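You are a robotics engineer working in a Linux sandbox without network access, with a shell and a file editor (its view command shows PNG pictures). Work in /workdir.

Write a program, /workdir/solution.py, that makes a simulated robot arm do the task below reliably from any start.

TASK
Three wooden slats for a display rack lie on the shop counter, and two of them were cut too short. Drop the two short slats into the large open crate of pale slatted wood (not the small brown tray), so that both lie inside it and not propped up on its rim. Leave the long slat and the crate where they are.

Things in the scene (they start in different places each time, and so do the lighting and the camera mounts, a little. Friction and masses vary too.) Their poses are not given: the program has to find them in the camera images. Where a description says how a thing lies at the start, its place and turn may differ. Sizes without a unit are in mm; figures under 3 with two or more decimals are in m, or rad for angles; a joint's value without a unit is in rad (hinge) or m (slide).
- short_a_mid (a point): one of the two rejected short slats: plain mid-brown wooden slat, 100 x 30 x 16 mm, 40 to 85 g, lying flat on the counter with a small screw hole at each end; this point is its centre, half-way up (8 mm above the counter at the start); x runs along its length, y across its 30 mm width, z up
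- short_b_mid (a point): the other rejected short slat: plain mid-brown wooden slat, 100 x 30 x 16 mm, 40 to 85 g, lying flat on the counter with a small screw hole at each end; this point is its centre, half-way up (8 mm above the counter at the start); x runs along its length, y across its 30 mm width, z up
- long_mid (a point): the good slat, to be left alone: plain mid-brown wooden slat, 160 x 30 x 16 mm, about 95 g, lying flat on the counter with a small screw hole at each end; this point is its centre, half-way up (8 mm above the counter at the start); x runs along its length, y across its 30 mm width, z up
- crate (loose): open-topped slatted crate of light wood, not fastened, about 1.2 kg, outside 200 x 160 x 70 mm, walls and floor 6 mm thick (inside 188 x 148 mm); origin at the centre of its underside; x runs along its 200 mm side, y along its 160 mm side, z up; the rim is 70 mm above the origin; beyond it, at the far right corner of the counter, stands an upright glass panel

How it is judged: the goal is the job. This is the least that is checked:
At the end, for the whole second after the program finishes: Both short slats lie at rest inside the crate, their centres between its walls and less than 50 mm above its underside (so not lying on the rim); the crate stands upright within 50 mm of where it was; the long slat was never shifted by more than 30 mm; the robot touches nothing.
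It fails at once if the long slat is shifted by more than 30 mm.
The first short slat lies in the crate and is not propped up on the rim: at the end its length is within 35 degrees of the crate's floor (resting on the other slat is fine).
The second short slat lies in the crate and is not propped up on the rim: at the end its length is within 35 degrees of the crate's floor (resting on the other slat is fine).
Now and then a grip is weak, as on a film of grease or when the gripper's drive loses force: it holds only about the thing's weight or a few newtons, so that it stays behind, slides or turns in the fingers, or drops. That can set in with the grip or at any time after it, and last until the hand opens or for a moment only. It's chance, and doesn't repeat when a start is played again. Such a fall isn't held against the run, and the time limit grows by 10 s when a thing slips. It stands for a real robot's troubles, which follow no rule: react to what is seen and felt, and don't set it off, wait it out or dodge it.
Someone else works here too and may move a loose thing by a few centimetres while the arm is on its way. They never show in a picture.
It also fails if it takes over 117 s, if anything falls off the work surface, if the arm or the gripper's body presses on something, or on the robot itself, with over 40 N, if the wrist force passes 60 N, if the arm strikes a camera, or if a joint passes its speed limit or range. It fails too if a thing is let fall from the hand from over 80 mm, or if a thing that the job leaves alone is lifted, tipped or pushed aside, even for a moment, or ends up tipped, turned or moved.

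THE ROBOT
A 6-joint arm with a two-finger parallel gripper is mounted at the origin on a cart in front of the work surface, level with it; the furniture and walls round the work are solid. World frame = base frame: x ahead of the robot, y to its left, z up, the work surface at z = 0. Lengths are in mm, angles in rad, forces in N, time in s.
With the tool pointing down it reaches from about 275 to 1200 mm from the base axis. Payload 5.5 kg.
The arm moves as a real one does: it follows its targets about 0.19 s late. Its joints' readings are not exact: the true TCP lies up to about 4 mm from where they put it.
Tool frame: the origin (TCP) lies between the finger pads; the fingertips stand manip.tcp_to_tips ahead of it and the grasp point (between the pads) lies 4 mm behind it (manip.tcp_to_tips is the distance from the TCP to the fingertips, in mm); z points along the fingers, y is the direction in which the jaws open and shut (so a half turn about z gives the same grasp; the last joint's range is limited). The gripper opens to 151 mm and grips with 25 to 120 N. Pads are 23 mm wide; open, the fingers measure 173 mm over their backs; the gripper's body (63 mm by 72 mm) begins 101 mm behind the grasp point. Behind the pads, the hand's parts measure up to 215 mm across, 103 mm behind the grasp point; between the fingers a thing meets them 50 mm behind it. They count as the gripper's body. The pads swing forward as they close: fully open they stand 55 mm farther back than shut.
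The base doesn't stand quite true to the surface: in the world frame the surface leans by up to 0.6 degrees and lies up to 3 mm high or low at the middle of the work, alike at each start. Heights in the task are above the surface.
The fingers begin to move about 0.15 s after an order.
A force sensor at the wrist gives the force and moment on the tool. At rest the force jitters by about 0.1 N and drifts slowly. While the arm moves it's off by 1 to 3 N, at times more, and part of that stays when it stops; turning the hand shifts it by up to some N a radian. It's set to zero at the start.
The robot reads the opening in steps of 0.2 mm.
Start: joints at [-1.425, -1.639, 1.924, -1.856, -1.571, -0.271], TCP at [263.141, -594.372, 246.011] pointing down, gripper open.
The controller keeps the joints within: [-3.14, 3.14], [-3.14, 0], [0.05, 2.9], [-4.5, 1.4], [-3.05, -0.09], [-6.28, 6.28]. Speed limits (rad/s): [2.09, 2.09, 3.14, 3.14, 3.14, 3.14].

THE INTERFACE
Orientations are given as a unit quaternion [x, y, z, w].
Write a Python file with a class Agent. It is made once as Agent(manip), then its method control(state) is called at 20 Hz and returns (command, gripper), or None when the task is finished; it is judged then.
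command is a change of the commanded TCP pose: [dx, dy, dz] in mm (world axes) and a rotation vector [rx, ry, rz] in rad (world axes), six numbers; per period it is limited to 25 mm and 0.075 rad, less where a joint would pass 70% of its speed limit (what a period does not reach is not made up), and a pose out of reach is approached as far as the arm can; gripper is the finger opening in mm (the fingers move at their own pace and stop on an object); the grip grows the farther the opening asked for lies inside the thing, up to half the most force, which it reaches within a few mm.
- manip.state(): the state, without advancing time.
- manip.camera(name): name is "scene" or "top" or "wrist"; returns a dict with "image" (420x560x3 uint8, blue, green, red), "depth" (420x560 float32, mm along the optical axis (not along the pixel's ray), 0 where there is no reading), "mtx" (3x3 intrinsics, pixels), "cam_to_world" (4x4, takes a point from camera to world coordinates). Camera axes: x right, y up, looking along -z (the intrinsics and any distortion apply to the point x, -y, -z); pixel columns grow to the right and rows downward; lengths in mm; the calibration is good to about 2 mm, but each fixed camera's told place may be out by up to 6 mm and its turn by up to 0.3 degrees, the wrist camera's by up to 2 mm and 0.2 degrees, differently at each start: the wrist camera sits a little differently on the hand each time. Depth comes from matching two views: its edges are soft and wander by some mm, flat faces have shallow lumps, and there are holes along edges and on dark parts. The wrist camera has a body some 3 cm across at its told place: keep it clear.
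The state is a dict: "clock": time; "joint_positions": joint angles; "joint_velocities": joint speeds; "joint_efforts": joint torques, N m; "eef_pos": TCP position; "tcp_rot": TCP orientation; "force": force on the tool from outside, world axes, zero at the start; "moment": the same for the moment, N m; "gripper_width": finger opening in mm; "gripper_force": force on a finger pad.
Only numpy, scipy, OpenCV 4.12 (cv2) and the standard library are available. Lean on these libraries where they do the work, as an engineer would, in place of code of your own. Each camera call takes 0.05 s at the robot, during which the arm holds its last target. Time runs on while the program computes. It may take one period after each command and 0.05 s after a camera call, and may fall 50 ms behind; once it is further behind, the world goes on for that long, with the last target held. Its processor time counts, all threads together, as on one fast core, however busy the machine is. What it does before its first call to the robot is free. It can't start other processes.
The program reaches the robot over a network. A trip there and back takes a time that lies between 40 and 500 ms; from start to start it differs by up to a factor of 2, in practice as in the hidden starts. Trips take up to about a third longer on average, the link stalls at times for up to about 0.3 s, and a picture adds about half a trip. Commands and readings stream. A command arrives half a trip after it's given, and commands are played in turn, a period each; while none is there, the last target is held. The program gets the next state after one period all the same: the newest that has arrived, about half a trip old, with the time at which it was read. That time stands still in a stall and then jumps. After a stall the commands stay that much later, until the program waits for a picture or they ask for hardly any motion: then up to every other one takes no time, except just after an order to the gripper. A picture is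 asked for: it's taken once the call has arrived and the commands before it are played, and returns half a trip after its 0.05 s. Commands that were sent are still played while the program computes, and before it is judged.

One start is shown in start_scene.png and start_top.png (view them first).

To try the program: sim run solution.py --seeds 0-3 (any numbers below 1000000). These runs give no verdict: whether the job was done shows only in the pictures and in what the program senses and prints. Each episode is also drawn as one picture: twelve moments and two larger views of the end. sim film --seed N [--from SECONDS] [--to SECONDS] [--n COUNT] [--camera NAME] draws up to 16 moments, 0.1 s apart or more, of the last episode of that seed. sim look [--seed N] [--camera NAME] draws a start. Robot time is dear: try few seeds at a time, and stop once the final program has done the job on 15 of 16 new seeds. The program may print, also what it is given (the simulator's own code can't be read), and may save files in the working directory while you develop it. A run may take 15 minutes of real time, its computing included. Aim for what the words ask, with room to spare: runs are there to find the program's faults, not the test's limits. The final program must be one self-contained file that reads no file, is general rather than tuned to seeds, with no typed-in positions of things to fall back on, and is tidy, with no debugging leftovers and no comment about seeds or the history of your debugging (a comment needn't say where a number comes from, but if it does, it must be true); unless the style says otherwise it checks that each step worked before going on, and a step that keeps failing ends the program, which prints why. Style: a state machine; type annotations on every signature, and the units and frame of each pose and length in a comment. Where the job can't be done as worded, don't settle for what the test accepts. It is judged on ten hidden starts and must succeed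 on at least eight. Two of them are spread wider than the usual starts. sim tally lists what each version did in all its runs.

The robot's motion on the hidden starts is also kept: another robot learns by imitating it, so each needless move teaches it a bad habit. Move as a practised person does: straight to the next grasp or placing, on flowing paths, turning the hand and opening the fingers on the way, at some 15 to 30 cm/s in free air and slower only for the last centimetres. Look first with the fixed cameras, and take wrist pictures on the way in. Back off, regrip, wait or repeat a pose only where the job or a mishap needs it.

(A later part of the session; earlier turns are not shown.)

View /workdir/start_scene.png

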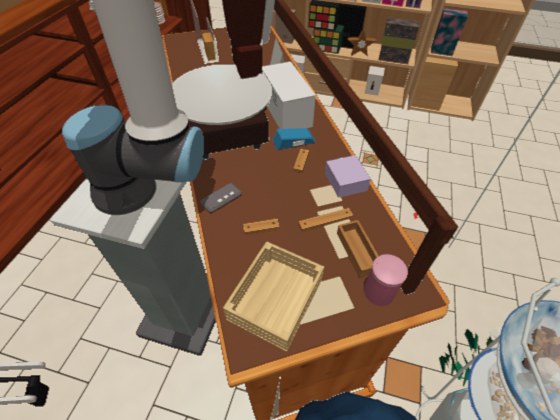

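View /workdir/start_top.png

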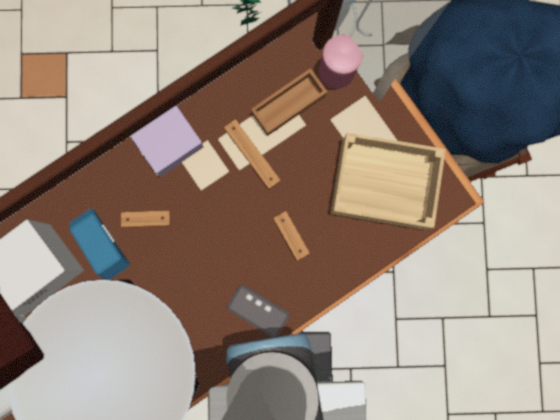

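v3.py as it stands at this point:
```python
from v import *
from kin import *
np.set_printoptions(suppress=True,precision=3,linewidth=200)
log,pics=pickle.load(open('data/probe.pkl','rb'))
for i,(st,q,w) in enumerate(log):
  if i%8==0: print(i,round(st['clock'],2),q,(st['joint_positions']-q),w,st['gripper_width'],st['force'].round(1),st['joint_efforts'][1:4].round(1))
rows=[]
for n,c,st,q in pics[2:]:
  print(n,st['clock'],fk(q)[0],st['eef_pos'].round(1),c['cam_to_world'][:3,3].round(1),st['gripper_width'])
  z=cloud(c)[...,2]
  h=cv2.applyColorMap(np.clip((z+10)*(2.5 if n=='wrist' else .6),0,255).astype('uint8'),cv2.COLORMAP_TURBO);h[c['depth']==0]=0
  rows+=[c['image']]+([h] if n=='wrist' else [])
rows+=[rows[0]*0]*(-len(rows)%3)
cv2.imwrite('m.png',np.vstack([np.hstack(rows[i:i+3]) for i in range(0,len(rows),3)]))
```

```bash
cd /workdir; cat > solution.py <<'E'
"""Put the two short slats into the crate.

The scale on the counter stands in the sweep of the arm's shoulder housing, so the base cannot
turn to face the slats. The arm therefore keeps its base short of the scale and reaches sideways
with a slanted hand, gripping each slat as near to its middle as it can. A slat that cannot be
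reached safely that way is left where it is, and the program says so.

Lengths are in mm, angles in rad, forces in N, times in s. "World" is the base frame. A "height"
is measured from the counter's surface. The tool frame has z along the fingers, y along the jaws'
travel and x towards the wrist camera.
"""
from __future__ import annotations

from collections.abc import Callable, Generator, Sequence
from dataclasses import dataclass, replace
from enum import Enum, auto
from typing import Any

import cv2
import numpy as np
from scipy.interpolate import BSpline
from scipy.optimize import least_squares
from scipy.spatial.transform import Rotation

Array = np.ndarray
PERIOD = 0.05  # s

# Things, mm.
SHORT, LONG, SLAT_WIDTH, SLAT_THICKNESS = 100.0, 160.0, 30.0, 16.0
HOLE_INSET = 12.0  # from a slat's end to its screw hole
CRATE_HALF = np.array([100.0, 80.0])  # outside, along the crate's x and y
CRATE_HEIGHT, CRATE_WALL, CRATE_POST = 70.0, 6.0, 20.0

# Arm links, mm; TOOL runs from the crossing of the last two joint axes to the TCP.
SHOULDER_Z, UPPER_ARM, FOREARM, WRIST_SIDE, WRIST_LINK, TOOL = 180.7, 612.7, 571.55, 174.15, 119.85, 385.0
JOINT_LOW = np.array([-2.2, -2.3, 0.3, -4.3, -2.9, -6.0])
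JOINT_HIGH = np.array([3.0, -0.3, 2.89, 1.2, -0.2, 6.0])
# The housing meets the scale's pan at a base angle of about -1.16 with the upper arm upright, and
# a little later when it leans forward (found by touch). The stop keeps about 4 mm from the pan.
BASE_STOP, BASE_STOP_PER_LEAN = -1.173, 0.028
PAD_HALF, FINGER_LINK = 11.5, 80.0  # mm

# Motion.
FREE_SPEED, CLOSE_SPEED, ACCELERATION = 270.0, 60.0, 600.0  # mm/s, mm/s, mm/s^2
TURN_SPEED, JOINT_SPEED = 1.2, 1.1  # rad/s
BUMP_FORCE = 14.0  # N at the wrist
MAX_TRIES = 4
TIME_LIMIT = 105.0  # s

# The part of the world that is mapped: corner (x, y), cell size in mm, and cells along x and y.
MAP_CORNER, CELL, MAP_SHAPE = np.array([-60.0, -620.0]), 2.5, (360, 500)
UP = np.array([0.0, 0.0, 1.0])


# ---------------------------------------------------------------- geometry

def heading(angle: Array | float) -> Array:
    """Unit vectors (..., 2) in the world's xy plane."""
    return np.stack([np.cos(angle), np.sin(angle)], -1)


def left_of(vector: Array) -> Array:
    """Plane vectors (..., 2) turned a quarter turn anticlockwise."""
    return np.stack([-vector[..., 1], vector[..., 0]], -1)


def wrap_axis(angle: Array | float) -> Array:
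    """The angle of an undirected line, in [-pi/2, pi/2)."""
    return (angle + np.pi / 2) % np.pi - np.pi / 2


def lattice(*axes: Sequence[float] | Array) -> Array:
    """Every combination of the given values, one to a row."""
    return np.stack([g.ravel() for g in np.meshgrid(*axes, indexing="ij")], -1).astype(float)


def lay_out(local: Array, centre: Array, yaw: Array) -> Array:
    """Plane points (k, 2) of a thing's frame in world xy (n, k, 2), for n poses of the thing."""
    along = heading(yaw)[:, None]
    return centre[:, None] + local[:, :1] * along + local[:, 1:] * left_of(along)


@dataclass(frozen=True)
class Box:
    """A slat or the crate, standing on a level face."""
    centre: Array  # world xy, mm
    yaw: float  # of its length, about world z
    length: float  # mm
    width: float  # mm
    height: float  # mm

    def to_local(self, xy: Array) -> Array:
        """World xy (..., 2) in the box's frame."""
        along = heading(self.yaw)
        return (xy - self.centre) @ np.stack([along, left_of(along)], 1)

    def to_world(self, local: Array) -> Array:
        """Plane points (k, 2) of the box's frame in world xy."""
        return lay_out(local, self.centre[None], np.array([self.yaw]))[0]

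    def gap(self, xy: Array) -> Array:
        """How far world points (..., 2) lie outside the outline, mm; negative inside."""
        return (np.abs(self.to_local(xy)) - [self.length / 2, self.width / 2]).max(-1)

    def outline(self, grown: float = 0.0) -> Array:
        """The corners in world xy, with every side moved out by `grown` mm."""
        half = np.array([self.length, self.width]) / 2 + grown
        return self.to_world(np.array([[1, 1], [-1, 1], [-1, -1], [1, -1]]) * half)

    def overlaps(self, other: Box) -> bool:
        """Whether both claim much of the same ground."""
        spine = self.to_world(lattice(np.linspace(-0.45, 0.45, 10) * self.length, [0]))
        return bool((other.gap(spine) < 0).sum() >= 2)


# ---------------------------------------------------------------- kinematics

def arm_axes(base_angle: Array) -> tuple[Array, Array]:
    """World unit vectors (n, 3): where the arm faces, and to the left of that."""
    facing = heading(base_angle)
    return np.pad(facing, ((0, 0), (0, 1))), np.pad(left_of(facing), ((0, 0), (0, 1)))


def pitched(facing: Array, angle: Array) -> Array:
    """`facing` (n, 3) pitched downwards by `angle` (n)."""
    return facing * np.cos(angle)[:, None] - UP * np.sin(angle)[:, None]


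def forward(joints: Array) -> tuple[Array, Array]:
    """World TCP positions (n, 3) and tool rotations (n, 3, 3) for joint angles (n, 6)."""
    q = np.atleast_2d(joints)
    facing, side = arm_axes(q[:, 0])
    pitch = q[:, 1:4].sum(1) + np.pi / 2
    link = pitched(facing, pitch)
    z = side * np.cos(q[:, 4:5]) - pitched(facing, pitch + np.pi / 2) * np.sin(q[:, 4:5])
    x = link * np.cos(q[:, 5:6]) + np.cross(z, link) * np.sin(q[:, 5:6])
    position = (UP * SHOULDER_Z + UPPER_ARM * pitched(facing, q[:, 1])
                + FOREARM * pitched(facing, q[:, 1] + q[:, 2])
                + WRIST_SIDE * side + WRIST_LINK * link + TOOL * z)
    return position, np.stack([x, np.cross(z, x), z], -1)


def inverse(position: Array, rotation: Array) -> Array:
    """Joint angles (n, 6) for world TCP poses, on the controller's branch; NaN where out of reach."""
    x, z = rotation[:, :, 0], rotation[:, :, 2]
    centre = position - TOOL * z
    with np.errstate(invalid="ignore"):
        base = (np.arctan2(centre[:, 1], centre[:, 0])
                - np.arcsin(WRIST_SIDE / np.hypot(centre[:, 0], centre[:, 1])))
        facing, side = arm_axes(base)
        pitch = np.arctan2(-(z * facing).sum(1), -z[:, 2])
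        link = pitched(facing, pitch)
        wrist = centre - WRIST_LINK * link
        out, up = (wrist * facing).sum(1), wrist[:, 2] - SHOULDER_Z
        elbow = np.arccos((out**2 + up**2 - UPPER_ARM**2 - FOREARM**2) / (2 * UPPER_ARM * FOREARM))
        lift = -np.arctan2(up, out) - np.arctan2(FOREARM * np.sin(elbow), UPPER_ARM + FOREARM * np.cos(elbow))
        spin = np.arctan2((x * np.cross(z, link)).sum(1), (x * link).sum(1))
        return np.stack([base, lift, elbow, pitch - np.pi / 2 - lift - elbow,
                         -np.arccos((z * side).sum(1)), (spin - 1.0) % (2 * np.pi) + 1.0 - 2 * np.pi], -1)


def slanted_hand(azimuth: Array, slope: Array) -> Array:
    """Tool rotations (n, 3, 3): fingers towards `azimuth`, `slope` below level, jaws level, camera on top."""
    facing, _ = arm_axes(azimuth)
    x, z = pitched(facing, slope - np.pi / 2), pitched(facing, slope)
    return np.stack([x, np.cross(z, x), z], -1)


def base_stop(joints: Array) -> Array:
    """The greatest base angle that keeps the shoulder housing off the scale, for joints (..., 6)."""
    return BASE_STOP + BASE_STOP_PER_LEAN * (joints[..., 1] + np.pi / 2)


def arm_room(joints: Array) -> Array:
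    """Room (n, mm) left before the arm meets itself, the scale or a joint limit; negative if it does."""
    q = joints
    # In the arm's plane: (outwards, up) from the shoulder axis.
    upper, fore, link = heading(-q[:, 1]), heading(-q[:, 1] - q[:, 2]), heading(-q[:, 1:4].sum(1) - np.pi / 2)
    wrist = UPPER_ARM * upper + FOREARM * fore
    rooms = [(base_stop(q) - q[:, 0]) * 240.0,
             np.minimum(q - JOINT_LOW, JOINT_HIGH - q).min(1) * FOREARM]
    for along, across in lattice([-58, 0, 60, 120], [-44, 44]):  # wrist housings against the upper arm
        corner = wrist + along * link + across * left_of(link)
        foot = np.clip((corner * upper).sum(1), 0, UPPER_ARM)
        rooms.append(np.linalg.norm(corner - foot[:, None] * upper, axis=1) - (81 - 16 * foot / UPPER_ARM))
    for back in (0, 40, 80, 120):  # forearm against the shoulder's column
        beyond = np.maximum(wrist - back * fore - [76, 100], 0)
        rooms.append(np.linalg.norm(beyond, axis=1) - 53)
    return np.nan_to_num(np.min(rooms, 0), nan=-1e3)


def tip_setback(opening: Array | float) -> Array:
    """How far (mm) the fingertips stand behind their shut place at a given opening (mm)."""
    return FINGER_LINK - np.sqrt(FINGER_LINK**2 - (1.0 + 0.5 * np.asarray(opening))**2)


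def hand_points(opening: float, tips: float) -> Array:
    """Tool-frame points (k, 3) on the underside of the hand and wrist; `tips` is TCP to shut fingertips."""
    jaw, tip = opening / 2, tips - float(tip_setback(opening))
    parts = [lattice([-PAD_HALF], [jaw, jaw + 5, jaw + 11], tip - np.array([0, 9, 18, 28, 38])),
             lattice([0, PAD_HALF], [jaw, jaw + 11], [tip]),
             lattice([-13.5], [jaw + 6, jaw + 14, jaw + 21], tip - np.array([46, 55]))]
    for share in np.linspace(0, 1, 9):  # the outer links, from the fingers to the body
        inner = (1 - share) * (jaw + 13) + share * 12
        parts.append(lattice([-20.5], inner + np.array([0, 10, 20]), [(1 - share) * (tip - 60) - share * 135]))
    finger = np.vstack(parts)
    around = np.radians(np.arange(-90, 91, 22.5))
    wrist = [np.stack([-47 * np.cos(around), 47 * np.sin(around), np.full(len(around), z)], -1)
             for z in np.arange(-270.0, -451.0, -30.0)]
    body = lattice([-32], np.linspace(-40, 40, 6), np.linspace(-105, -250, 10))
    return np.vstack([finger, finger * [1, -1, 1], body, *wrist])


def slat_points(centre: Array, axes: Array) -> Array:
    """Points (k, 3) on a short slat's long edges, in the frame that its centre and axes (3, 3) are given in."""
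    local = lattice(np.linspace(-0.5, 0.5, 11) * SHORT, np.array([-0.5, 0.5]) * SLAT_WIDTH,
                    np.array([-0.5, 0.5]) * SLAT_THICKNESS)
    return centre + local @ axes.T


def to_world(points: Array, position: Array, rotation: Array) -> Array:
    """Tool-frame points (k, 3) in the world (n, k, 3), for n TCP poses."""
    return position[:, None] + points @ rotation.transpose(0, 2, 1)


# ---------------------------------------------------------------- pictures

class View:
    """One camera picture, with a world point and a height for every pixel."""

    def __init__(self, shot: dict[str, Array], crate: Box | None) -> None:
        depth, self.intrinsics, self.pose = shot["depth"], shot["mtx"], shot["cam_to_world"]
        (fx, _, cx), (_, fy, cy) = self.intrinsics[:2]
        row, column = np.indices(depth.shape, dtype=np.float32)
        local = np.stack([(column - cx) / fx * depth, (cy - row) / fy * depth, -depth], -1)
        self.points = (local @ self.pose[:3, :3].T + self.pose[:3, 3]).astype(np.float32)  # world, mm
        self.valid = depth > 0
        square = np.ones((3, 3), np.uint8)
        spread = cv2.dilate(depth, square) - cv2.erode(np.where(self.valid, depth, 1e5), square)
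        self.smooth = self.valid & (spread < 0.03 * depth)  # not smeared across an edge
        self.surface = self.fit_surface(crate)  # world z = (x, y, 1) . surface
        raw = self.points[..., 2] - self.points[..., :2] @ self.surface[:2] - self.surface[2]
        self.height = np.where(self.valid, raw, -1e3).astype(np.float32)
        self.colour = np.log(cv2.GaussianBlur(shot["image"].astype(np.float32), (0, 0), 0.6) + 8.0)
        self.warmth = self.colour[..., 2] - self.colour[..., 0]  # log red over blue; high on wood
        self.pixel = float(np.median(depth[self.valid & (np.abs(raw) < 25)])) / fx  # mm on the counter

    def fit_surface(self, crate: Box | None) -> Array:
        """The plane of the counter as this camera sees it."""
        points = self.points[::4, ::4][self.smooth[::4, ::4]].astype(float)
        points = points[np.abs(points[:, 2]) < 25]
        if crate is not None:
            points = points[crate.gap(points[:, :2]) > 15]
        if len(points) < 100:
            raise Failure("a camera does not see the counter")
        terms = np.c_[points[:, :2], np.ones(len(points))]
        plane = np.array([0.0, 0.0, np.percentile(points[:, 2], 40)])
        for band in (8.0, 5.0, 4.0, 3.0):
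            near = np.abs(points[:, 2] - terms @ plane) < band
            plane = np.linalg.lstsq(terms[near], points[near, 2], rcond=None)[0]
        return plane

    def homography(self, height: float) -> Array:
        """Takes world (x, y, 1) at the given height to pixels."""
        plane = np.array([[1, 0, 0], [0, 1, 0], self.surface + [0, 0, height], [0, 0, 1]])
        return self.intrinsics @ np.diag([1, -1, -1]) @ np.linalg.inv(self.pose)[:3] @ plane

    def sample(self, layers: Array, xy: Array, height: float) -> Array:
        """Picture `layers` read where world points (n, k, 2) at the given height appear; 0 outside."""
        pixels = cv2.perspectiveTransform(xy.astype(np.float32), self.homography(height))
        return cv2.remap(layers, pixels, None, cv2.INTER_LINEAR)


class SlatFinder:
    """Finds slats whose top face lies at a given height, by their height, edges and screw holes."""
    STEP = 4.0  # mm, of the coarse search
    GOOD = 0.62  # least score of a slat

    def __init__(self, view: View, top: float, width: float) -> None:
        self.view, self.top, self.width = view, top, width
        height = cv2.medianBlur(view.height, 5)
        wood = np.clip((view.warmth - 0.3) / 0.2, 0, 1)
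        self.face = (np.clip(1.4 - np.abs(height - top) / 7.0, 0, 1) * wood).astype(np.float32)
        self.lower = np.clip((top - 3.0 - height) / 6.0, 0, 1).astype(np.float32)
        self.seen = ((height > -100) & (height < top + 30)).astype(np.float32)
        self.shape = np.dstack([self.face, self.lower, self.seen])
        self.paint = np.dstack([view.colour, self.seen])

    def candidates(self, length: float, allowed: Callable[[Array], Array]) -> list[Array]:
        """Rough world poses (x, y, yaw) of ridges of a slat's size, where `allowed` (world xy) holds."""
        size = (np.array(MAP_SHAPE) * CELL / self.STEP).astype(int)
        grid = MAP_CORNER + self.STEP * np.indices(size).transpose(1, 2, 0)
        face, _, seen = self.view.sample(self.shape, grid, self.top).transpose(2, 0, 1)
        face = face * allowed(grid)
        rows, columns = np.nonzero(face > 0.6)
        if len(rows) == 0:
            return []
        crop = np.s_[max(rows.min() - 8, 0):rows.max() + 9, max(columns.min() - 8, 0):columns.max() + 9]
        ridge, grid = (face + 0.3 * (1 - seen))[crop].astype(np.float32), grid[crop]
        reach = int(length / 2 / self.STEP) + 3
        offsets = self.STEP * (np.indices((2 * reach + 1,) * 2).transpose(1, 2, 0) - reach)
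        yaws, responses = np.arange(0, np.pi, np.pi / 18), []
        for yaw in yaws:
            gap = Box(np.zeros(2), yaw, length, self.width, 0).gap(offsets)
            inside, border = gap < -2, (gap > 4) & (gap < 12)
            kernel = (inside / inside.sum() - border / border.sum()).astype(np.float32)
            responses.append(cv2.filter2D(ridge, -1, kernel, borderType=cv2.BORDER_CONSTANT))
        best, which = np.max(responses, 0), np.argmax(responses, 0)
        poses = []
        while len(poses) < 12 and best.max() > 0.35:
            cell = np.unravel_index(best.argmax(), best.shape)
            poses.append(np.r_[grid[cell], yaws[which[cell]]])
            cv2.circle(best, (int(cell[1]), int(cell[0])), 6, 0.0, -1)
        return poses

    def score(self, poses: Array, length: float, straddle: float) -> Array:
        """How well world poses (n, 3) fit, 0 to 1; colours are compared `straddle` mm either side of edges."""
        half = np.array([length, self.width]) / 2
        sides = lattice(np.linspace(-0.85, 0.85, 10), [-1, 1]) * half
        ends = lattice([-1, 1], np.linspace(-0.6, 0.6, 4)) * half
        rim = np.vstack([sides, ends])
        normal = np.vstack([np.sign(sides) * [0, 1], np.sign(ends) * [1, 0]])
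        holes = lattice([HOLE_INSET - half[0], half[0] - HOLE_INSET], [0])
        inner = lattice(np.linspace(-0.88, 0.88, 10), [-0.4, 0.4]) * half

        def read(layers: Array, local: Array) -> Array:
            return self.view.sample(layers, lay_out(local, poses[:, :2], poses[:, 2]), self.top)

        def merit(value: Array, seen: Array) -> Array:
            return np.where(seen > 0.99, value, 0.45)

        within, without = read(self.paint, rim - straddle * normal), read(self.paint, rim + straddle * normal)
        contrast = np.linalg.norm((within - without)[..., :3], axis=-1)
        edge = merit(np.tanh(contrast / 0.6), np.minimum(within[..., 3], without[..., 3]))
        hole, beside = read(self.paint, holes), read(self.paint, holes - 9 * np.sign(holes))
        dark = merit(np.tanh(np.maximum(beside[..., 2] - hole[..., 2], 0) / 0.4),
                     np.minimum(hole[..., 3], beside[..., 3]))
        on, off = read(self.shape, inner), read(self.shape, rim + 14 * normal)
        count = len(sides)
        end_edges = edge[:, count:].reshape(-1, 2, 4).mean(2)
        return (0.24 * edge[:, :count].mean(1) + 0.1 * end_edges.mean(1) + 0.08 * end_edges.min(1)
                + 0.16 * dark.mean(1) + 0.28 * merit(on[..., 0], on[..., 2]).mean(1)
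                + 0.14 * merit(off[..., 1], off[..., 2]).mean(1))

    def refine(self, pose: Array, length: float) -> tuple[float, Box]:
        """The best fit near a rough world pose, and its score."""
        fine = max(1.2, 1.3 * self.view.pixel)
        for along, across, turn, straddle in ((np.arange(-12, 13, 4), np.arange(-6, 7, 3), 0.06, 4.0),
                                              (np.arange(-3, 4, 1.5), np.arange(-2, 3, 1), 0.025, max(fine, 2.2)),
                                              ([-0.7, 0, 0.7], [-0.5, 0, 0.5], 0.008, fine)):
            steps = lattice(along, across, turn * np.arange(-2, 3))
            poses = np.c_[lay_out(steps[:, :2], pose[None, :2], pose[2:])[0], pose[2] + steps[:, 2]]
            pose = poses[self.score(poses, length, straddle).argmax()]
        return (float(self.score(pose[None], length, max(fine, 2.5))[0]),
                Box(pose[:2], float(pose[2]), length, self.width, self.top))

    def find(self, length: float, allowed: Callable[[Array], Array]) -> list[tuple[float, Box]]:
        """Scored slats of the given length, best first; they may overlap."""
        fits = [self.refine(pose, length) for pose in self.candidates(length, allowed)]
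        return sorted((fit for fit in fits if fit[0] > self.GOOD), key=lambda fit: -fit[0])


def distinct(fits: list[tuple[float, Box]]) -> list[Box]:
    """The boxes that no better scored one overlaps, best first."""
    kept: list[Box] = []
    for _, box in sorted(fits, key=lambda fit: -fit[0]):
        if not any(box.overlaps(other) for other in kept):
            kept.append(box)
    return kept


def find_crate(view: View, expected: Box | None) -> Box | None:
    """The crate, from the upper half of its walls; near `expected` if that is given."""
    walls = view.valid & (view.height > 42) & (view.height < CRATE_HEIGHT + 8) & (view.warmth > 0.2)
    xy = view.points[walls][:, :2].astype(float)
    if expected is not None:
        xy = xy[expected.gap(xy) < 70]
    step, middle = 5.0, CRATE_HALF - CRATE_WALL / 2
    cells = np.unique(np.rint(xy / step).astype(int), axis=0)
    if len(cells) < 60:
        return None
    corner = cells.min(0)
    plan = np.zeros(cells.max(0) - corner + 1, np.float32)
    plan[tuple((cells - corner).T)] = 1
    offsets = step * (np.indices((55, 55)).transpose(1, 2, 0) - 27)
    yaws, responses = np.arange(0, np.pi, np.pi / 30), []
    for yaw in yaws:
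        gap = Box(np.zeros(2), yaw, *(2 * middle), 0).gap(offsets)
        kernel = (np.abs(gap) < 6) - 0.3 * (gap < -20)
        responses.append(cv2.filter2D(plan, -1, kernel.astype(np.float32), borderType=cv2.BORDER_CONSTANT))
    which, *cell = np.unravel_index(np.argmax(responses), np.shape(responses))

    def misfit(pose: Array, points: Array) -> Array:
        return Box(pose[:2], pose[2], *(2 * middle), 0).gap(points)

    pose = np.r_[(corner + cell) * step, yaws[which]]
    near = cells[np.abs(misfit(pose, cells * step)) < 15] * step
    pose = least_squares(misfit, pose, args=(near,), loss="soft_l1", f_scale=3.0).x
    crate = Box(pose[:2], float(pose[2]), *(2 * CRATE_HALF), CRATE_HEIGHT)
    local = crate.to_local(near[np.abs(misfit(pose, near)) < 7]) / middle
    sectors = np.unique(np.floor(np.arctan2(local[:, 1], local[:, 0]) / np.radians(10)))
    return crate if len(sectors) >= 18 else None


def on_arm(points: Array, joints: Array) -> Array:
    """Which world points (k, 3) lie on or right beside the arm or the hand."""
    q = joints[None]
    facing, side = (axis[0] for axis in arm_axes(q[:, 0]))
    tcp, rotation = (part[0] for part in forward(q))
    shoulder = UP * SHOULDER_Z
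    elbow = shoulder + UPPER_ARM * pitched(facing[None], q[:, 1])[0]
    wrist = elbow + FOREARM * pitched(facing[None], q[:, 1] + q[:, 2])[0]
    centre = tcp - TOOL * rotation[:, 2]
    result = np.zeros(len(points), bool)
    for start, end, radius in ((np.zeros(3), shoulder + 40 * UP, 125), (shoulder, shoulder + 205 * side, 120),
                               (shoulder + 176 * side, elbow + 176 * side, 125),
                               (elbow + 40 * side, wrist + 40 * side, 120),
                               (wrist + WRIST_SIDE * side, centre, 120), (centre, tcp, 135)):
        share = np.clip((points - start) @ (end - start) / np.sum((end - start)**2), 0, 1)
        result |= np.linalg.norm(points - start - share[:, None] * (end - start), axis=1) < radius
    return result


def to_cells(xy: Array) -> tuple[Array, Array]:
    """Map rows and columns of world xy (..., 2); points beyond the map fall on its empty border."""
    cell = ((xy - MAP_CORNER) / CELL + 0.5).astype(np.int32)
    return np.clip(cell[..., 0], 0, MAP_SHAPE[0] - 1), np.clip(cell[..., 1], 0, MAP_SHAPE[1] - 1)


def map_clutter(view: View, joints: Array, known: Sequence[Box]) -> Array:
    """Heights (mm, on the map's cells) of all that stands on the counter but the arm and the `known` boxes."""
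    raised = view.smooth & (cv2.medianBlur(view.height, 5) > 11)
    raised = cv2.morphologyEx(raised.astype(np.uint8), cv2.MORPH_OPEN, np.ones((4, 4), np.uint8)) > 0
    points, height = view.points[raised], view.height[raised]
    keep = ~on_arm(points, joints)
    for box in known:
        keep &= (box.gap(points[:, :2]) > 22) | (height > box.height + 25)
    clutter = np.zeros(MAP_SHAPE, np.float32)
    np.maximum.at(clutter, to_cells(points[keep, :2]), height[keep])
    clutter[[0, -1]] = clutter[:, [0, -1]] = 0
    return cv2.morphologyEx(clutter, cv2.MORPH_CLOSE, np.ones((3, 3), np.uint8))


def find_held_slat(view: View, tcp: Array, rotation: Array, tips: float) -> tuple[Array, Array] | None:
    """Centre and axes (3, 3) of the slat in the fingers, in the tool frame, from a wrist picture."""
    local = (view.points - tcp) @ rotation
    wood = (view.smooth & (view.warmth > 0.45) & (view.height > CRATE_HEIGHT + 10)
            & (np.linalg.norm(local, axis=-1) < SHORT + 20))
    wood = cv2.morphologyEx(wood.astype(np.uint8), cv2.MORPH_OPEN, np.ones((5, 5), np.uint8))
    count, labels, stats, _ = cv2.connectedComponentsWithStats(wood)
    if count < 2 or stats[1:, cv2.CC_STAT_AREA].max() < 400:
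        return None
    points = local[labels == 1 + stats[1:, cv2.CC_STAT_AREA].argmax()].astype(float)
    mean = points.mean(0)
    # The jaws keep the top face square to the tool's xz plane.
    slope = np.linalg.svd((points - mean)[:, [0, 2]], full_matrices=False)[2][0]
    along = np.array([slope[0], 0, slope[1]]) * np.sign(slope @ (mean[[0, 2]] - [0, tips - 60]))
    across = np.array([0.0, -1.0, 0.0])
    flat = np.c_[(points - mean) @ along, (points - mean) @ across].astype(np.float32)
    _, (first, second), degrees = cv2.minAreaRect(flat)
    skew = float(wrap_axis(np.radians(degrees + (0 if first > second else 90))))
    normal = np.cross(along, across)
    along = np.cos(skew) * along + np.sin(skew) * across
    far_end = np.percentile((points - mean) @ along, 99.5)
    return (mean + (far_end - SHORT / 2) * along - SLAT_THICKNESS / 2 * normal,
            np.stack([along, np.cross(normal, along), normal], 1))


# ---------------------------------------------------------------- planning

class Obstacles:
    """A height map of the counter, widened by a tight and by a roomy margin."""
    TIGHT, ROOMY = 5.0, 15.0  # mm, sideways

    def __init__(self, surface: Array, clutter: Array, crate: Box, slats: Sequence[Box]) -> None:
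        self.surface = surface
        heights = clutter.copy()

        def fill(corners: Array, height: float) -> None:
            cells = np.rint((corners - MAP_CORNER)[:, ::-1] / CELL * 16).astype(np.int32)
            cv2.fillConvexPoly(heights, cells, float(height), shift=4)

        fill(crate.outline(), CRATE_HEIGHT)
        fill(crate.outline(-CRATE_WALL - CELL), CRATE_WALL)
        for corner in lattice([-1, 1], [-1, 1]) * (CRATE_HALF - CRATE_POST / 2):
            fill(Box(crate.to_world(corner[None])[0], crate.yaw, CRATE_POST, CRATE_POST, 0).outline(), CRATE_HEIGHT)
        for slat in sorted(slats, key=lambda box: box.height):
            fill(slat.outline(), slat.height)
        self.tight, self.roomy = (
            cv2.dilate(heights, cv2.getStructuringElement(cv2.MORPH_ELLIPSE, (2 * int(margin / CELL) + 1,) * 2))
            for margin in (self.TIGHT, self.ROOMY))

    def surface_z(self, xy: Array) -> Array:
        """World z of the counter under world xy (..., 2)."""
        return xy @ self.surface[:2] + self.surface[2]

    def headroom(self, points: Array, roomy: bool = False) -> Array:
        """How far (mm) world points (..., 3) stand above whatever is under or right beside them."""
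        heights = self.roomy if roomy else self.tight
        return points[..., 2] - self.surface_z(points[..., :2]) - heights[to_cells(points[..., :2])]

    def upper_arm_clear(self, joints: Array) -> Array:
        """Whether the upper arm's tube (n postures) passes over everything."""
        facing, side = arm_axes(joints[:, 0])
        along, normal = pitched(facing, joints[:, 1]), pitched(facing, joints[:, 1] - np.pi / 2)
        local = lattice(np.linspace(200, UPPER_ARM + 60, 12), [176, 215, 250], [0, 60])
        points = UP * SHOULDER_Z + local @ np.stack([along, side, normal], 1)
        return self.headroom(points, roomy=True).min(1) > 20


@dataclass(frozen=True)
class Grasp:
    joints: Array  # with the fingers round the slat
    standoff: Array  # joints for the look before the last stretch
    opening: float  # mm, on the way in
    held: tuple[Array, Array]  # the slat's centre (mm) and axes in the tool frame, once gripped
    cost: float


def plan_grasp(slat: Box, obstacles: Obstacles, tips: float, raised: float) -> Grasp | None:
    """The best way to grip `slat`, which is not among the `obstacles`; None if there is no safe one.

    The hand may point askew of the slat, which then turns into line as the jaws close. `raised`
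    is extra height (mm) for the fingertips.
    """
    azimuth, slope, bite = lattice(np.radians(np.arange(-40, 101, 2)),
                                   np.radians(np.r_[12:30:1, 30:72:3]), [12, 17, 24, 34, 46, 60]).T
    skew = wrap_axis(slat.yaw - azimuth)
    ahead, half = heading(azimuth), slat.width / 2
    near_end = slat.centre - slat.length / 2 * heading(azimuth + skew)
    # From the middle of the near end: forwards to the fingertips, and sideways over the part between them.
    lean = np.minimum(np.abs(skew), 1.2)
    depth = bite + half * np.sin(lean)
    low, high = -half * np.cos(lean), half / np.cos(lean) + depth * np.tan(lean)
    tip_xy = near_end + depth[:, None] * ahead + (np.sign(skew) * (low + high) / 2)[:, None] * left_of(ahead)
    opening = 10 * np.ceil((high - low + 20) / 10)
    rotation = slanted_hand(azimuth, slope)
    tip_height = 3.5 + raised + np.maximum(slat.height - SLAT_THICKNESS, 0) / 2
    corner = np.array([-PAD_HALF, 0, tips - float(tip_setback(slat.width))])  # the fingertips' lower edge
    position = np.c_[tip_xy, obstacles.surface_z(tip_xy) + tip_height] - rotation @ corner
    joints = inverse(position, rotation)
    room = arm_room(joints)
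    cost = (3.0 * skew**2 + 16.0 / bite + 0.25 / slope**1.5 + 0.6 * np.exp(-np.maximum(room, 0) / 6))
    order = np.flatnonzero((room > 0) & (np.abs(skew) < np.radians(58)) & (opening <= 110)
                           & (depth / np.cos(lean) < 0.75 * slat.length))
    order = order[np.argsort(cost[order])]

    footprint = lattice(np.linspace(0, slat.length, 15), [-half, half])
    best: Grasp | None = None
    for chunk in np.array_split(order, max(1, len(order) // 150)):
        if len(chunk) == 0 or (best is not None and cost[chunk[0]] > best.cost):
            break
        tight, roomy = np.full((2, len(chunk)), np.inf)
        for width in np.unique(opening[chunk]):
            pick = opening[chunk] == width
            hand = np.vstack([hand_points(width, tips), hand_points(slat.width, tips)])
            points = to_world(hand, position[chunk[pick]], rotation[chunk[pick]])
            allowance = np.where(hand[:, 2] > -40, 2.0, 4.0)  # the pads may come closer than the rest
            tight[pick] = (obstacles.headroom(points) - allowance).min(1)
            roomy[pick] = (obstacles.headroom(points, roomy=True) - allowance - 6 * (hand[:, 2] < -40)).min(1)
        # The ground that the slat sweeps as it turns about the fingertips must be free.
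        overlap = np.minimum(depth / np.cos(lean), slat.length)[chunk]
        for share in (0.0, 0.33, 0.67):
            yaw = azimuth[chunk] + share * skew[chunk]
            ground = lay_out(footprint, tip_xy[chunk] - ((overlap + depth[chunk]) / 2)[:, None] * heading(yaw), yaw)
            far = footprint[:, 0] > 30
            blocked = obstacles.tight[to_cells(ground[:, far])].max(1) > 8
            tight[blocked & (np.abs(skew[chunk]) > 0.06)] = -1
            roomy[obstacles.roomy[to_cells(ground[:, far])].max(1) * np.abs(skew[chunk]) > 1] = -1
        total = cost[chunk] + 1.2 * (roomy < 0)
        for k in sorted(np.flatnonzero(tight > 0), key=total.__getitem__):
            i = chunk[k]
            if best is not None and total[k] >= best.cost:
                break
            standoff = plan_standoff(position[i], rotation[i], hand_points(opening[i], tips), obstacles)
            if standoff is not None:
                centre = np.r_[tip_xy[i] + (slat.length / 2 - overlap[k]) * ahead[i],
                               obstacles.surface_z(tip_xy[i]) + slat.height / 2]
                axes = np.stack([np.r_[ahead[i], 0], np.r_[left_of(ahead[i]), 0], UP], 1)
                best = Grasp(joints[i], standoff, float(opening[i]),
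                             ((centre - position[i]) @ rotation[i], rotation[i].T @ axes), float(total[k]))
    return best


def plan_standoff(position: Array, rotation: Array, hand: Array, obstacles: Obstacles) -> Array | None:
    """Joints for a pose behind and above a world TCP pose, from which the wrist camera sees the spot."""
    ahead = np.cross(UP, rotation[:, 1])
    shifts = np.array([-back * ahead + up * UP for back, up in ((60, 50), (50, 75), (30, 70), (40, 110))])
    rotations = np.repeat(rotation[None], len(shifts), 0)
    joints = inverse(position + shifts, rotations)
    clear = obstacles.headroom(to_world(hand, position + shifts, rotations), roomy=True).min(1) > 12
    good = np.flatnonzero(clear & (arm_room(joints) > 0))
    return joints[good[0]] if len(good) else None


@dataclass(frozen=True)
class Placing:
    joints: Array  # at the release
    lookout: Array  # joints for the look from above the crate
    landing: Box  # where the slat should come to lie


def plan_placing(held: tuple[Array, Array], crate: Box, inside: Sequence[Box], last: bool, obstacles: Obstacles,
                 hand: Array, near: Array) -> Placing | None:
    """Where to let go of the slat `held` (tool frame), beside the slats `inside`, close to the joints `near`."""
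    slat = slat_points(*held)
    azimuth, slope, x, y = lattice(np.radians(np.arange(-30, 91, 10)), np.radians(np.arange(25, 71, 7.5)),
                                   np.arange(-60, 61, 12), np.arange(-44, 45, 11)).T
    rotation = slanted_hand(azimuth, slope)
    along = rotation @ held[1][:, 0]
    tilt, yaw = np.arcsin(np.clip(-along[:, 2], -1, 1)), np.arctan2(along[:, 1], along[:, 0])
    centre = crate.to_world(np.c_[x, y])
    outline = lay_out(lattice(np.linspace(-0.5, 0.5, 5) * SHORT, np.array([-0.5, 0.5]) * SLAT_WIDTH), centre, yaw)
    wall_gap = -crate.gap(outline).max(1) - CRATE_WALL
    slat_gap = np.min([np.full(len(x), 40.0)] + [other.gap(outline).min(1) for other in inside], 0)
    lowest = np.abs((rotation @ held[1])[:, 2]) @ [SHORT / 2, SLAT_WIDTH / 2, SLAT_THICKNESS / 2]
    centre_height = CRATE_WALL + 9 + lowest + SLAT_THICKNESS * (slat_gap < 5)
    position = np.c_[centre, obstacles.surface_z(centre) + centre_height] - rotation @ held[0]
    joints = inverse(position, rotation)
    off_middle = np.abs(((centre - crate.centre) * left_of(heading(yaw))).sum(1))
    cost = (centre_height / 20 + 2.5 * np.exp(-np.maximum(wall_gap - 10, 0) / 8) + 2.0 * (slat_gap < 5)
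            + np.exp(-np.maximum(slat_gap, 0) / 10) + 0.8 * np.linalg.norm(joints - near, axis=1)
            + (0 if last else np.maximum(28 - off_middle, 0) / 14))
    order = np.flatnonzero((wall_gap > 10) & (tilt > -0.1) & (tilt < 0.75) & (arm_room(joints) > 3))
    order = order[np.argsort(cost[order])][:500]
    if len(order) == 0:
        return None
    # Let go from higher up where the hand would come too close to the rim.
    extra = np.maximum(8 - obstacles.headroom(to_world(hand, position[order], rotation[order]), True).min(1), 0)
    extra = np.maximum(extra, 5 - obstacles.headroom(to_world(slat, position[order], rotation[order])).min(1))
    fall = centre_height[order] + extra - CRATE_WALL - SLAT_THICKNESS / 2
    for k in np.argsort(cost[order] + extra / 12):
        i = order[k]
        if fall[k] > 55:
            continue
        above = CRATE_HEIGHT + 22 + lowest[i] - centre_height[i]
        poses = position[i] + np.array([extra[k] * UP, above * UP - 15 * np.cross(UP, rotation[i, :, 1])])
        release, lookout = both = inverse(poses, rotation[[i, i]])
        if arm_room(both).min() > 0:
            landing = Box(centre[i], float(yaw[i]), SHORT, SLAT_WIDTH, CRATE_WALL + SLAT_THICKNESS)
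            return Placing(release, lookout, landing)
    return None


def shifted(joints: Array, shift: Array) -> Array:
    """The joints for the TCP moved by `shift` (world, mm), kept within their limits."""
    position, rotation = forward(joints)
    moved = inverse(position + shift, rotation)[0]
    moved = np.clip(np.where(np.isfinite(moved).all(), moved, joints), JOINT_LOW, JOINT_HIGH)
    moved[0] = min(moved[0], base_stop(moved))
    return moved


def curve(controls: Sequence[Array]) -> Array:
    """A smooth joint path (n, 6) from the first control posture to the last, drawn towards those between."""
    degree = min(2, len(controls) - 1)
    knots = np.r_[[0] * degree, np.linspace(0, 1, len(controls) - degree + 1), [1] * degree]
    return BSpline(knots, np.array(controls), degree)(np.linspace(0, 1, 80))


def plan_path(start: Array, goal: Array, body: Array, obstacles: Obstacles, rise: float = 0.0,
              sink: float = 0.0) -> Array | None:
    """The shortest of a family of arched joint paths that keeps the tool-frame points `body` clear.

    The path sets off upwards by at least `rise` and arrives from at least `sink` above (mm).
    """
    ends = forward(np.array([start, goal]))[0]
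    arches = lattice(rise + np.array([0, 25, 55, 90, 130]), sink + np.array([0, 25, 55, 90, 130]), [0, 50, 110])
    for up, down, hump in arches[np.argsort(arches @ [1.0, 1.0, 0.9])]:
        first, last = shifted(start, up * UP), shifted(goal, down * UP)
        controls = ([start] + [first] * bool(up) + [shifted((first + last) / 2, hump * UP)] * bool(hump)
                    + [last] * bool(down) + [goal])
        path = curve(controls)
        probe = path[1:-1:2]
        if arm_room(probe).min() < min(0, arm_room(path[:1])[0]) - 1:
            continue
        position, rotation = forward(probe)
        points = to_world(body, position, rotation)
        # Margins grow with the distance from the path's ends.
        away = np.linalg.norm(position[:, None] - ends, axis=2).min(1)
        needed = np.minimum(0.25 * away - 3, 18)
        headroom = np.where(away < 70, obstacles.headroom(points).min(1), obstacles.headroom(points, True).min(1))
        if (headroom > needed)[away > 6].all() and obstacles.upper_arm_clear(probe).all():
            return path
    return None


def pace(path: Array, gentle_start: bool, gentle_end: bool) -> Array:
    """The joint targets (m, 6), one to a period, that run `path` from rest to rest within the speed limits."""
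    position, rotation = forward(path)
    turns = Rotation.from_matrix(rotation[1:] @ rotation[:-1].transpose(0, 2, 1)).magnitude()
    # Turning counts as the distance that takes as long at full speed.
    steps = np.max([np.linalg.norm(np.diff(position, axis=0), axis=1), turns * FREE_SPEED / TURN_SPEED,
                    np.abs(np.diff(path[:, :5], axis=0)).max(1) * FREE_SPEED / JOINT_SPEED], 0) + 1e-6
    travelled = np.r_[0, np.cumsum(steps)]
    marks = np.linspace(0, travelled[-1], 400)
    speed = np.full(len(marks), FREE_SPEED)
    for distance, gentle in ((marks, gentle_start), (travelled[-1] - marks, gentle_end)):
        speed = np.minimum(speed, np.sqrt(2 * ACCELERATION * distance))
        if gentle:
            speed = np.minimum(speed, np.sqrt(CLOSE_SPEED**2 + 2 * ACCELERATION * np.maximum(distance - 12, 0)))
    clock = np.r_[0, np.cumsum(2 * np.diff(marks) / (speed[1:] + speed[:-1]))]
    ticks = np.linspace(0, clock[-1], int(np.ceil(clock[-1] / PERIOD)) + 1)[1:]
    reached = np.interp(ticks, clock, marks)
    return np.stack([np.interp(reached, travelled, angles) for angles in path.T], -1)


# ---------------------------------------------------------------- the state machine

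class Failure(Exception):
    """The job cannot go on; the message says why."""


class Step(Enum):
    SURVEY = auto()
    CHOOSE = auto()
    APPROACH = auto()
    GRIP = auto()
    CARRY = auto()
    PLACE = auto()
    RECOVER = auto()
    VERIFY = auto()
    DONE = auto()


Moves = Generator[Array, None, Any]  # yields one TCP command to a period


class Agent:
    def __init__(self, manip: Any) -> None:
        self.manip = manip
        self.tips = float(manip.tcp_to_tips)  # mm
        self.state: dict[str, Any] = {}
        self.joints = np.zeros(6)  # as commanded
        self.opening = 151.0  # as commanded, mm
        self.surface = np.zeros(3)  # world z = (x, y, 1) . surface
        self.clutter = np.zeros(MAP_SHAPE, np.float32)
        self.crate: Box | None = None
        self.long_slat: Box | None = None
        self.waiting: list[Box] = []  # short slats on the counter
        self.inside: list[Box] = []  # short slats in the crate
        self.given_up: list[Box] = []  # short slats that have no safe grasp
        self.target: Box | None = None
        self.grasp: Grasp | None = None
        self.gripped_width = 0.0  # mm
        self.raised = 0.0  # extra height for the fingertips after a bump, mm
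        self.tries: dict[str, int] = {}
        self.moves = self.run()

    def control(self, state: dict[str, Any]) -> tuple[Array, float] | None:
        self.state = state
        command = next(self.moves, None)
        return None if command is None else (command, self.opening)

    def run(self) -> Moves:
        steps = {Step.SURVEY: self.survey, Step.CHOOSE: self.choose, Step.APPROACH: self.approach,
                 Step.GRIP: self.grip, Step.CARRY: self.carry, Step.PLACE: self.place,
                 Step.RECOVER: self.recover, Step.VERIFY: self.verify}
        self.joints = np.array(self.state["joint_positions"], float)
        step = Step.SURVEY
        try:
            while step is not Step.DONE:
                if self.state["clock"] > TIME_LIMIT:
                    raise Failure("out of time")
                step = yield from steps[step]()
            print("Done: both short slats lie in the crate.")
        except Failure as failure:
            print(f"Stopped in {step.name}: {failure}.")
E
cat > t1.py <<'E'
import pickle,time,glob,sys
from solution import *
def draw(im,v,b,col):
    H=v.homography(b.height);P=cv2.perspectiveTransform(b.outline()[None].astype('f4'),H)[0]
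    cv2.polylines(im,[(P*16).astype(int)],True,col,1,cv2.LINE_AA,4)
if __name__=='__main__':
  shots=[pickle.load(open(f,'rb'))['top'] for f in sorted(glob.glob('data/g?.pkl'))]
  log,pics=pickle.load(open('data/probe.pkl','rb'));shots+=[pics[k][1] for k in (0,2,3,6)]
  out=[];SlatFinder.GOOD=.45
  for s in shots:
    t=time.process_time();v=View(s,None);t1=time.process_time();c=find_crate(v,None);t2=time.process_time();f=SlatFinder(v,16,30)
    al=(lambda xy:c.gap(xy)>5) if c else (lambda xy:xy[...,0]>0)
    fits=f.find(100,al)+f.find(160,al);t3=time.process_time();D=distinct(fits);sc={id(b):k for k,b in fits}
    print('t %.2f %.2f %.2f'%(t1-t,t2-t1,t3-t2),v.surface.round(3),c and (c.centre.round(1),round(c.yaw,3)),[(int(b.length),round(sc[id(b)],2),b.centre.round(1).tolist(),round(b.yaw,2)) for b in D], 'rejected',[round(k,2) for k,b in fits if not any(b is d for d in D)][:9])
    im=s['image'].copy()
    if c: draw(im,v,c,(255,0,0))
    for b in D: draw(im,v,b,(0,0,255) if sc[id(b)]<.62 else (0,255,0) if b.length==100 else (255,255,0))
    out.append(im)
  cv2.imwrite('m.png',np.vstack([np.hstack(out[i:i+3]) for i in range(0,12,3)]))
E
OMP_NUM_THREADS=1 OPENBLAS_NUM_THREADS=1 python3 t1.py
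```

View /workdir/m.png

```text
t 0.04 0.05 0.15 [-0.000e+00 -4.000e-03 -4.269e+00] (array([ 572. , -110.3]), 0.898) [(160, 0.81, [419.5, 76.8], 1.59), (100, 0.8, [406.0, 208.4], 1.44), (100, 0.77, [492.8, 207.5], 1.95), (160, 0.62, [710.7, -16.5], 2.24)] rejected [0.68, 0.66, 0.6, 0.59, 0.58, 0.57, 0.57, 0.55, 0.54]
t 0.02 0.05 0.18 [-3.000e-03 -8.000e-03  9.051e+00] (array([ 507.2, -191.3]), 1.329) [(100, 0.83, [513.6, 189.9], 0.91), (100, 0.79, [566.6, 123.6], 1.39), (160, 0.78, [425.2, 53.3], 0.89), (100, 0.52, [734.8, -60.7], 2.35)] rejected [0.66, 0.65, 0.63, 0.62, 0.61, 0.61, 0.59, 0.58, 0.57]
t 0.01 0.05 0.18 [-3.000e-03 -1.400e-02  4.346e+00] (array([ 504.3, -238.8]), 1.304) [(160, 0.79, [601.8, 41.2], 1.05), (100, 0.76, [534.3, 218.9], 1.73), (100, 0.67, [467.2, 38.7], 1.01), (160, 0.56, [749.1, -15.8], 2.22), (160, 0.54, [708.6, -31.1], 2.15)] rejected [0.65, 0.65, 0.63, 0.61, 0.59, 0.57, 0.56, 0.55, 0.49]
t 0.01 0.05 0.19 [ 1.000e-03 -8.000e-03 -1.323e+00] (array([ 529. , -222.7]), 1.206) [(160, 0.82, [461.3, 214.3], 1.06), (100, 0.8, [496.0, 48.0], 1.0), (100, 0.7, [664.6, 100.5], 0.63), (160, 0.51, [750.8, -15.2], 2.17)] rejected [0.71, 0.66, 0.66, 0.64, 0.61, 0.6, 0.58, 0.53, 0.51]
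t 0.01 0.05 0.18 [-3.000e-03 -1.100e-02 -4.283e+00] (array([ 509.1, -181.8]), 1.171) [(160, 0.85, [462.0, 26.3], 0.95), (100, 0.83, [411.7, 239.1], 0.64), (100, 0.8, [599.7, 28.5], 0.7)] rejected [0.68, 0.67, 0.63, 0.62, 0.61, 0.59, 0.59, 0.59, 0.55]
t 0.01 0.04 0.13 [ 0.    -0.008  4.011] (array([ 526.7, -109. ]), 1.423) [(100, 0.83, [435.2, 155.0], 1.72), (100, 0.77, [494.7, 272.5], 1.21), (160, 0.76, [573.1, 97.6], 1.52), (160, 0.49, [760.3, -26.5], 2.11)] rejected [0.67, 0.62, 0.6, 0.59, 0.59, 0.58, 0.56, 0.56, 0.56]
t 0.01 0.05 0.14 [ 0.0000e+00 -8.0000e-03  1.1297e+01] (array([ 570.5, -102.7]), 0.966) [(100, 0.85, [372.9, 227.7], 1.06), (160, 0.84, [416.0, -28.0], 0.57), (100, 0.82, [546.6, 119.2], 0.84), (160, 0.54, [752.4, -9.6], 2.17)] rejected [0.68, 0.67, 0.65, 0.64, 0.63, 0.61, 0.59, 0.58, 0.57]
t 0.01 0.05 0.18 [ 2.000e-03 -5.000e-03  8.441e+00] (array([ 593.4, -133.9]), 1.53) [(100, 0.86, [438.1, -49.7], 0.63), (100, 0.84, [536.6, 181.5], 0.96), (160, 0.83, [441.6, 198.7], 1.2), (100, 0.48, [697.4, 4.6], 2.25)] rejected [0.71, 0.69, 0.68, 0.64, 0.64, 0.63, 0.62, 0.62, 0.6]
t 0.01 0.05 0.19 [ 2.000e-03 -6.000e-03  4.015e+00] (array([ 569. , -157.8]), 1.039) [(100, 0.85, [448.9, -29.5], 0.78), (100, 0.84, [489.2, 92.7], 0.39), (160, 0.76, [611.7, 82.2], 1.4), (160, 0.53, [759.3, 10.7], 2.2)] rejected [0.63, 0.63, 0.63, 0.62, 0.62, 0.61, 0.57, 0.55, 0.53]
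t 0.01 0.03 0.12 [ 0.005 -0.006  1.888] None [(100, 0.94, [486.9, 85.2], 0.38), (160, 0.93, [608.9, 72.1], 1.38), (160, 0.51, [700.0, -34.0], 2.2)] rejected [0.75, 0.73, 0.72, 0.66, 0.66, 0.63, 0.62, 0.73, 0.7]
t 0.01 0.03 0.11 [ 0.005 -0.006  1.785] (array([484.9,   5.2]), 2.382) [(160, 0.93, [609.2, 72.4], 1.38), (160, 0.52, [697.0, -34.9], 2.17), (160, 0.49, [753.2, -4.2], 2.14)] rejected [0.75, 0.74, 0.7, 0.62, 0.47, 0.47, 0.91, 0.66, 0.61]
t 0.01 0.04 0.12 [ 0.007 -0.005  1.944] (array([ 568.5, -163.9]), 1.035) [(100, 0.97, [447.7, -35.6], 0.77), (160, 0.86, [610.4, 74.1], 1.38), (160, 0.54, [705.2, -37.1], 2.17), (160, 0.52, [742.5, -10.0], 2.2)] rejected [0.73, 0.7, 0.7, 0.69, 0.66, 0.61, 0.47, 0.45, 0.45]
```

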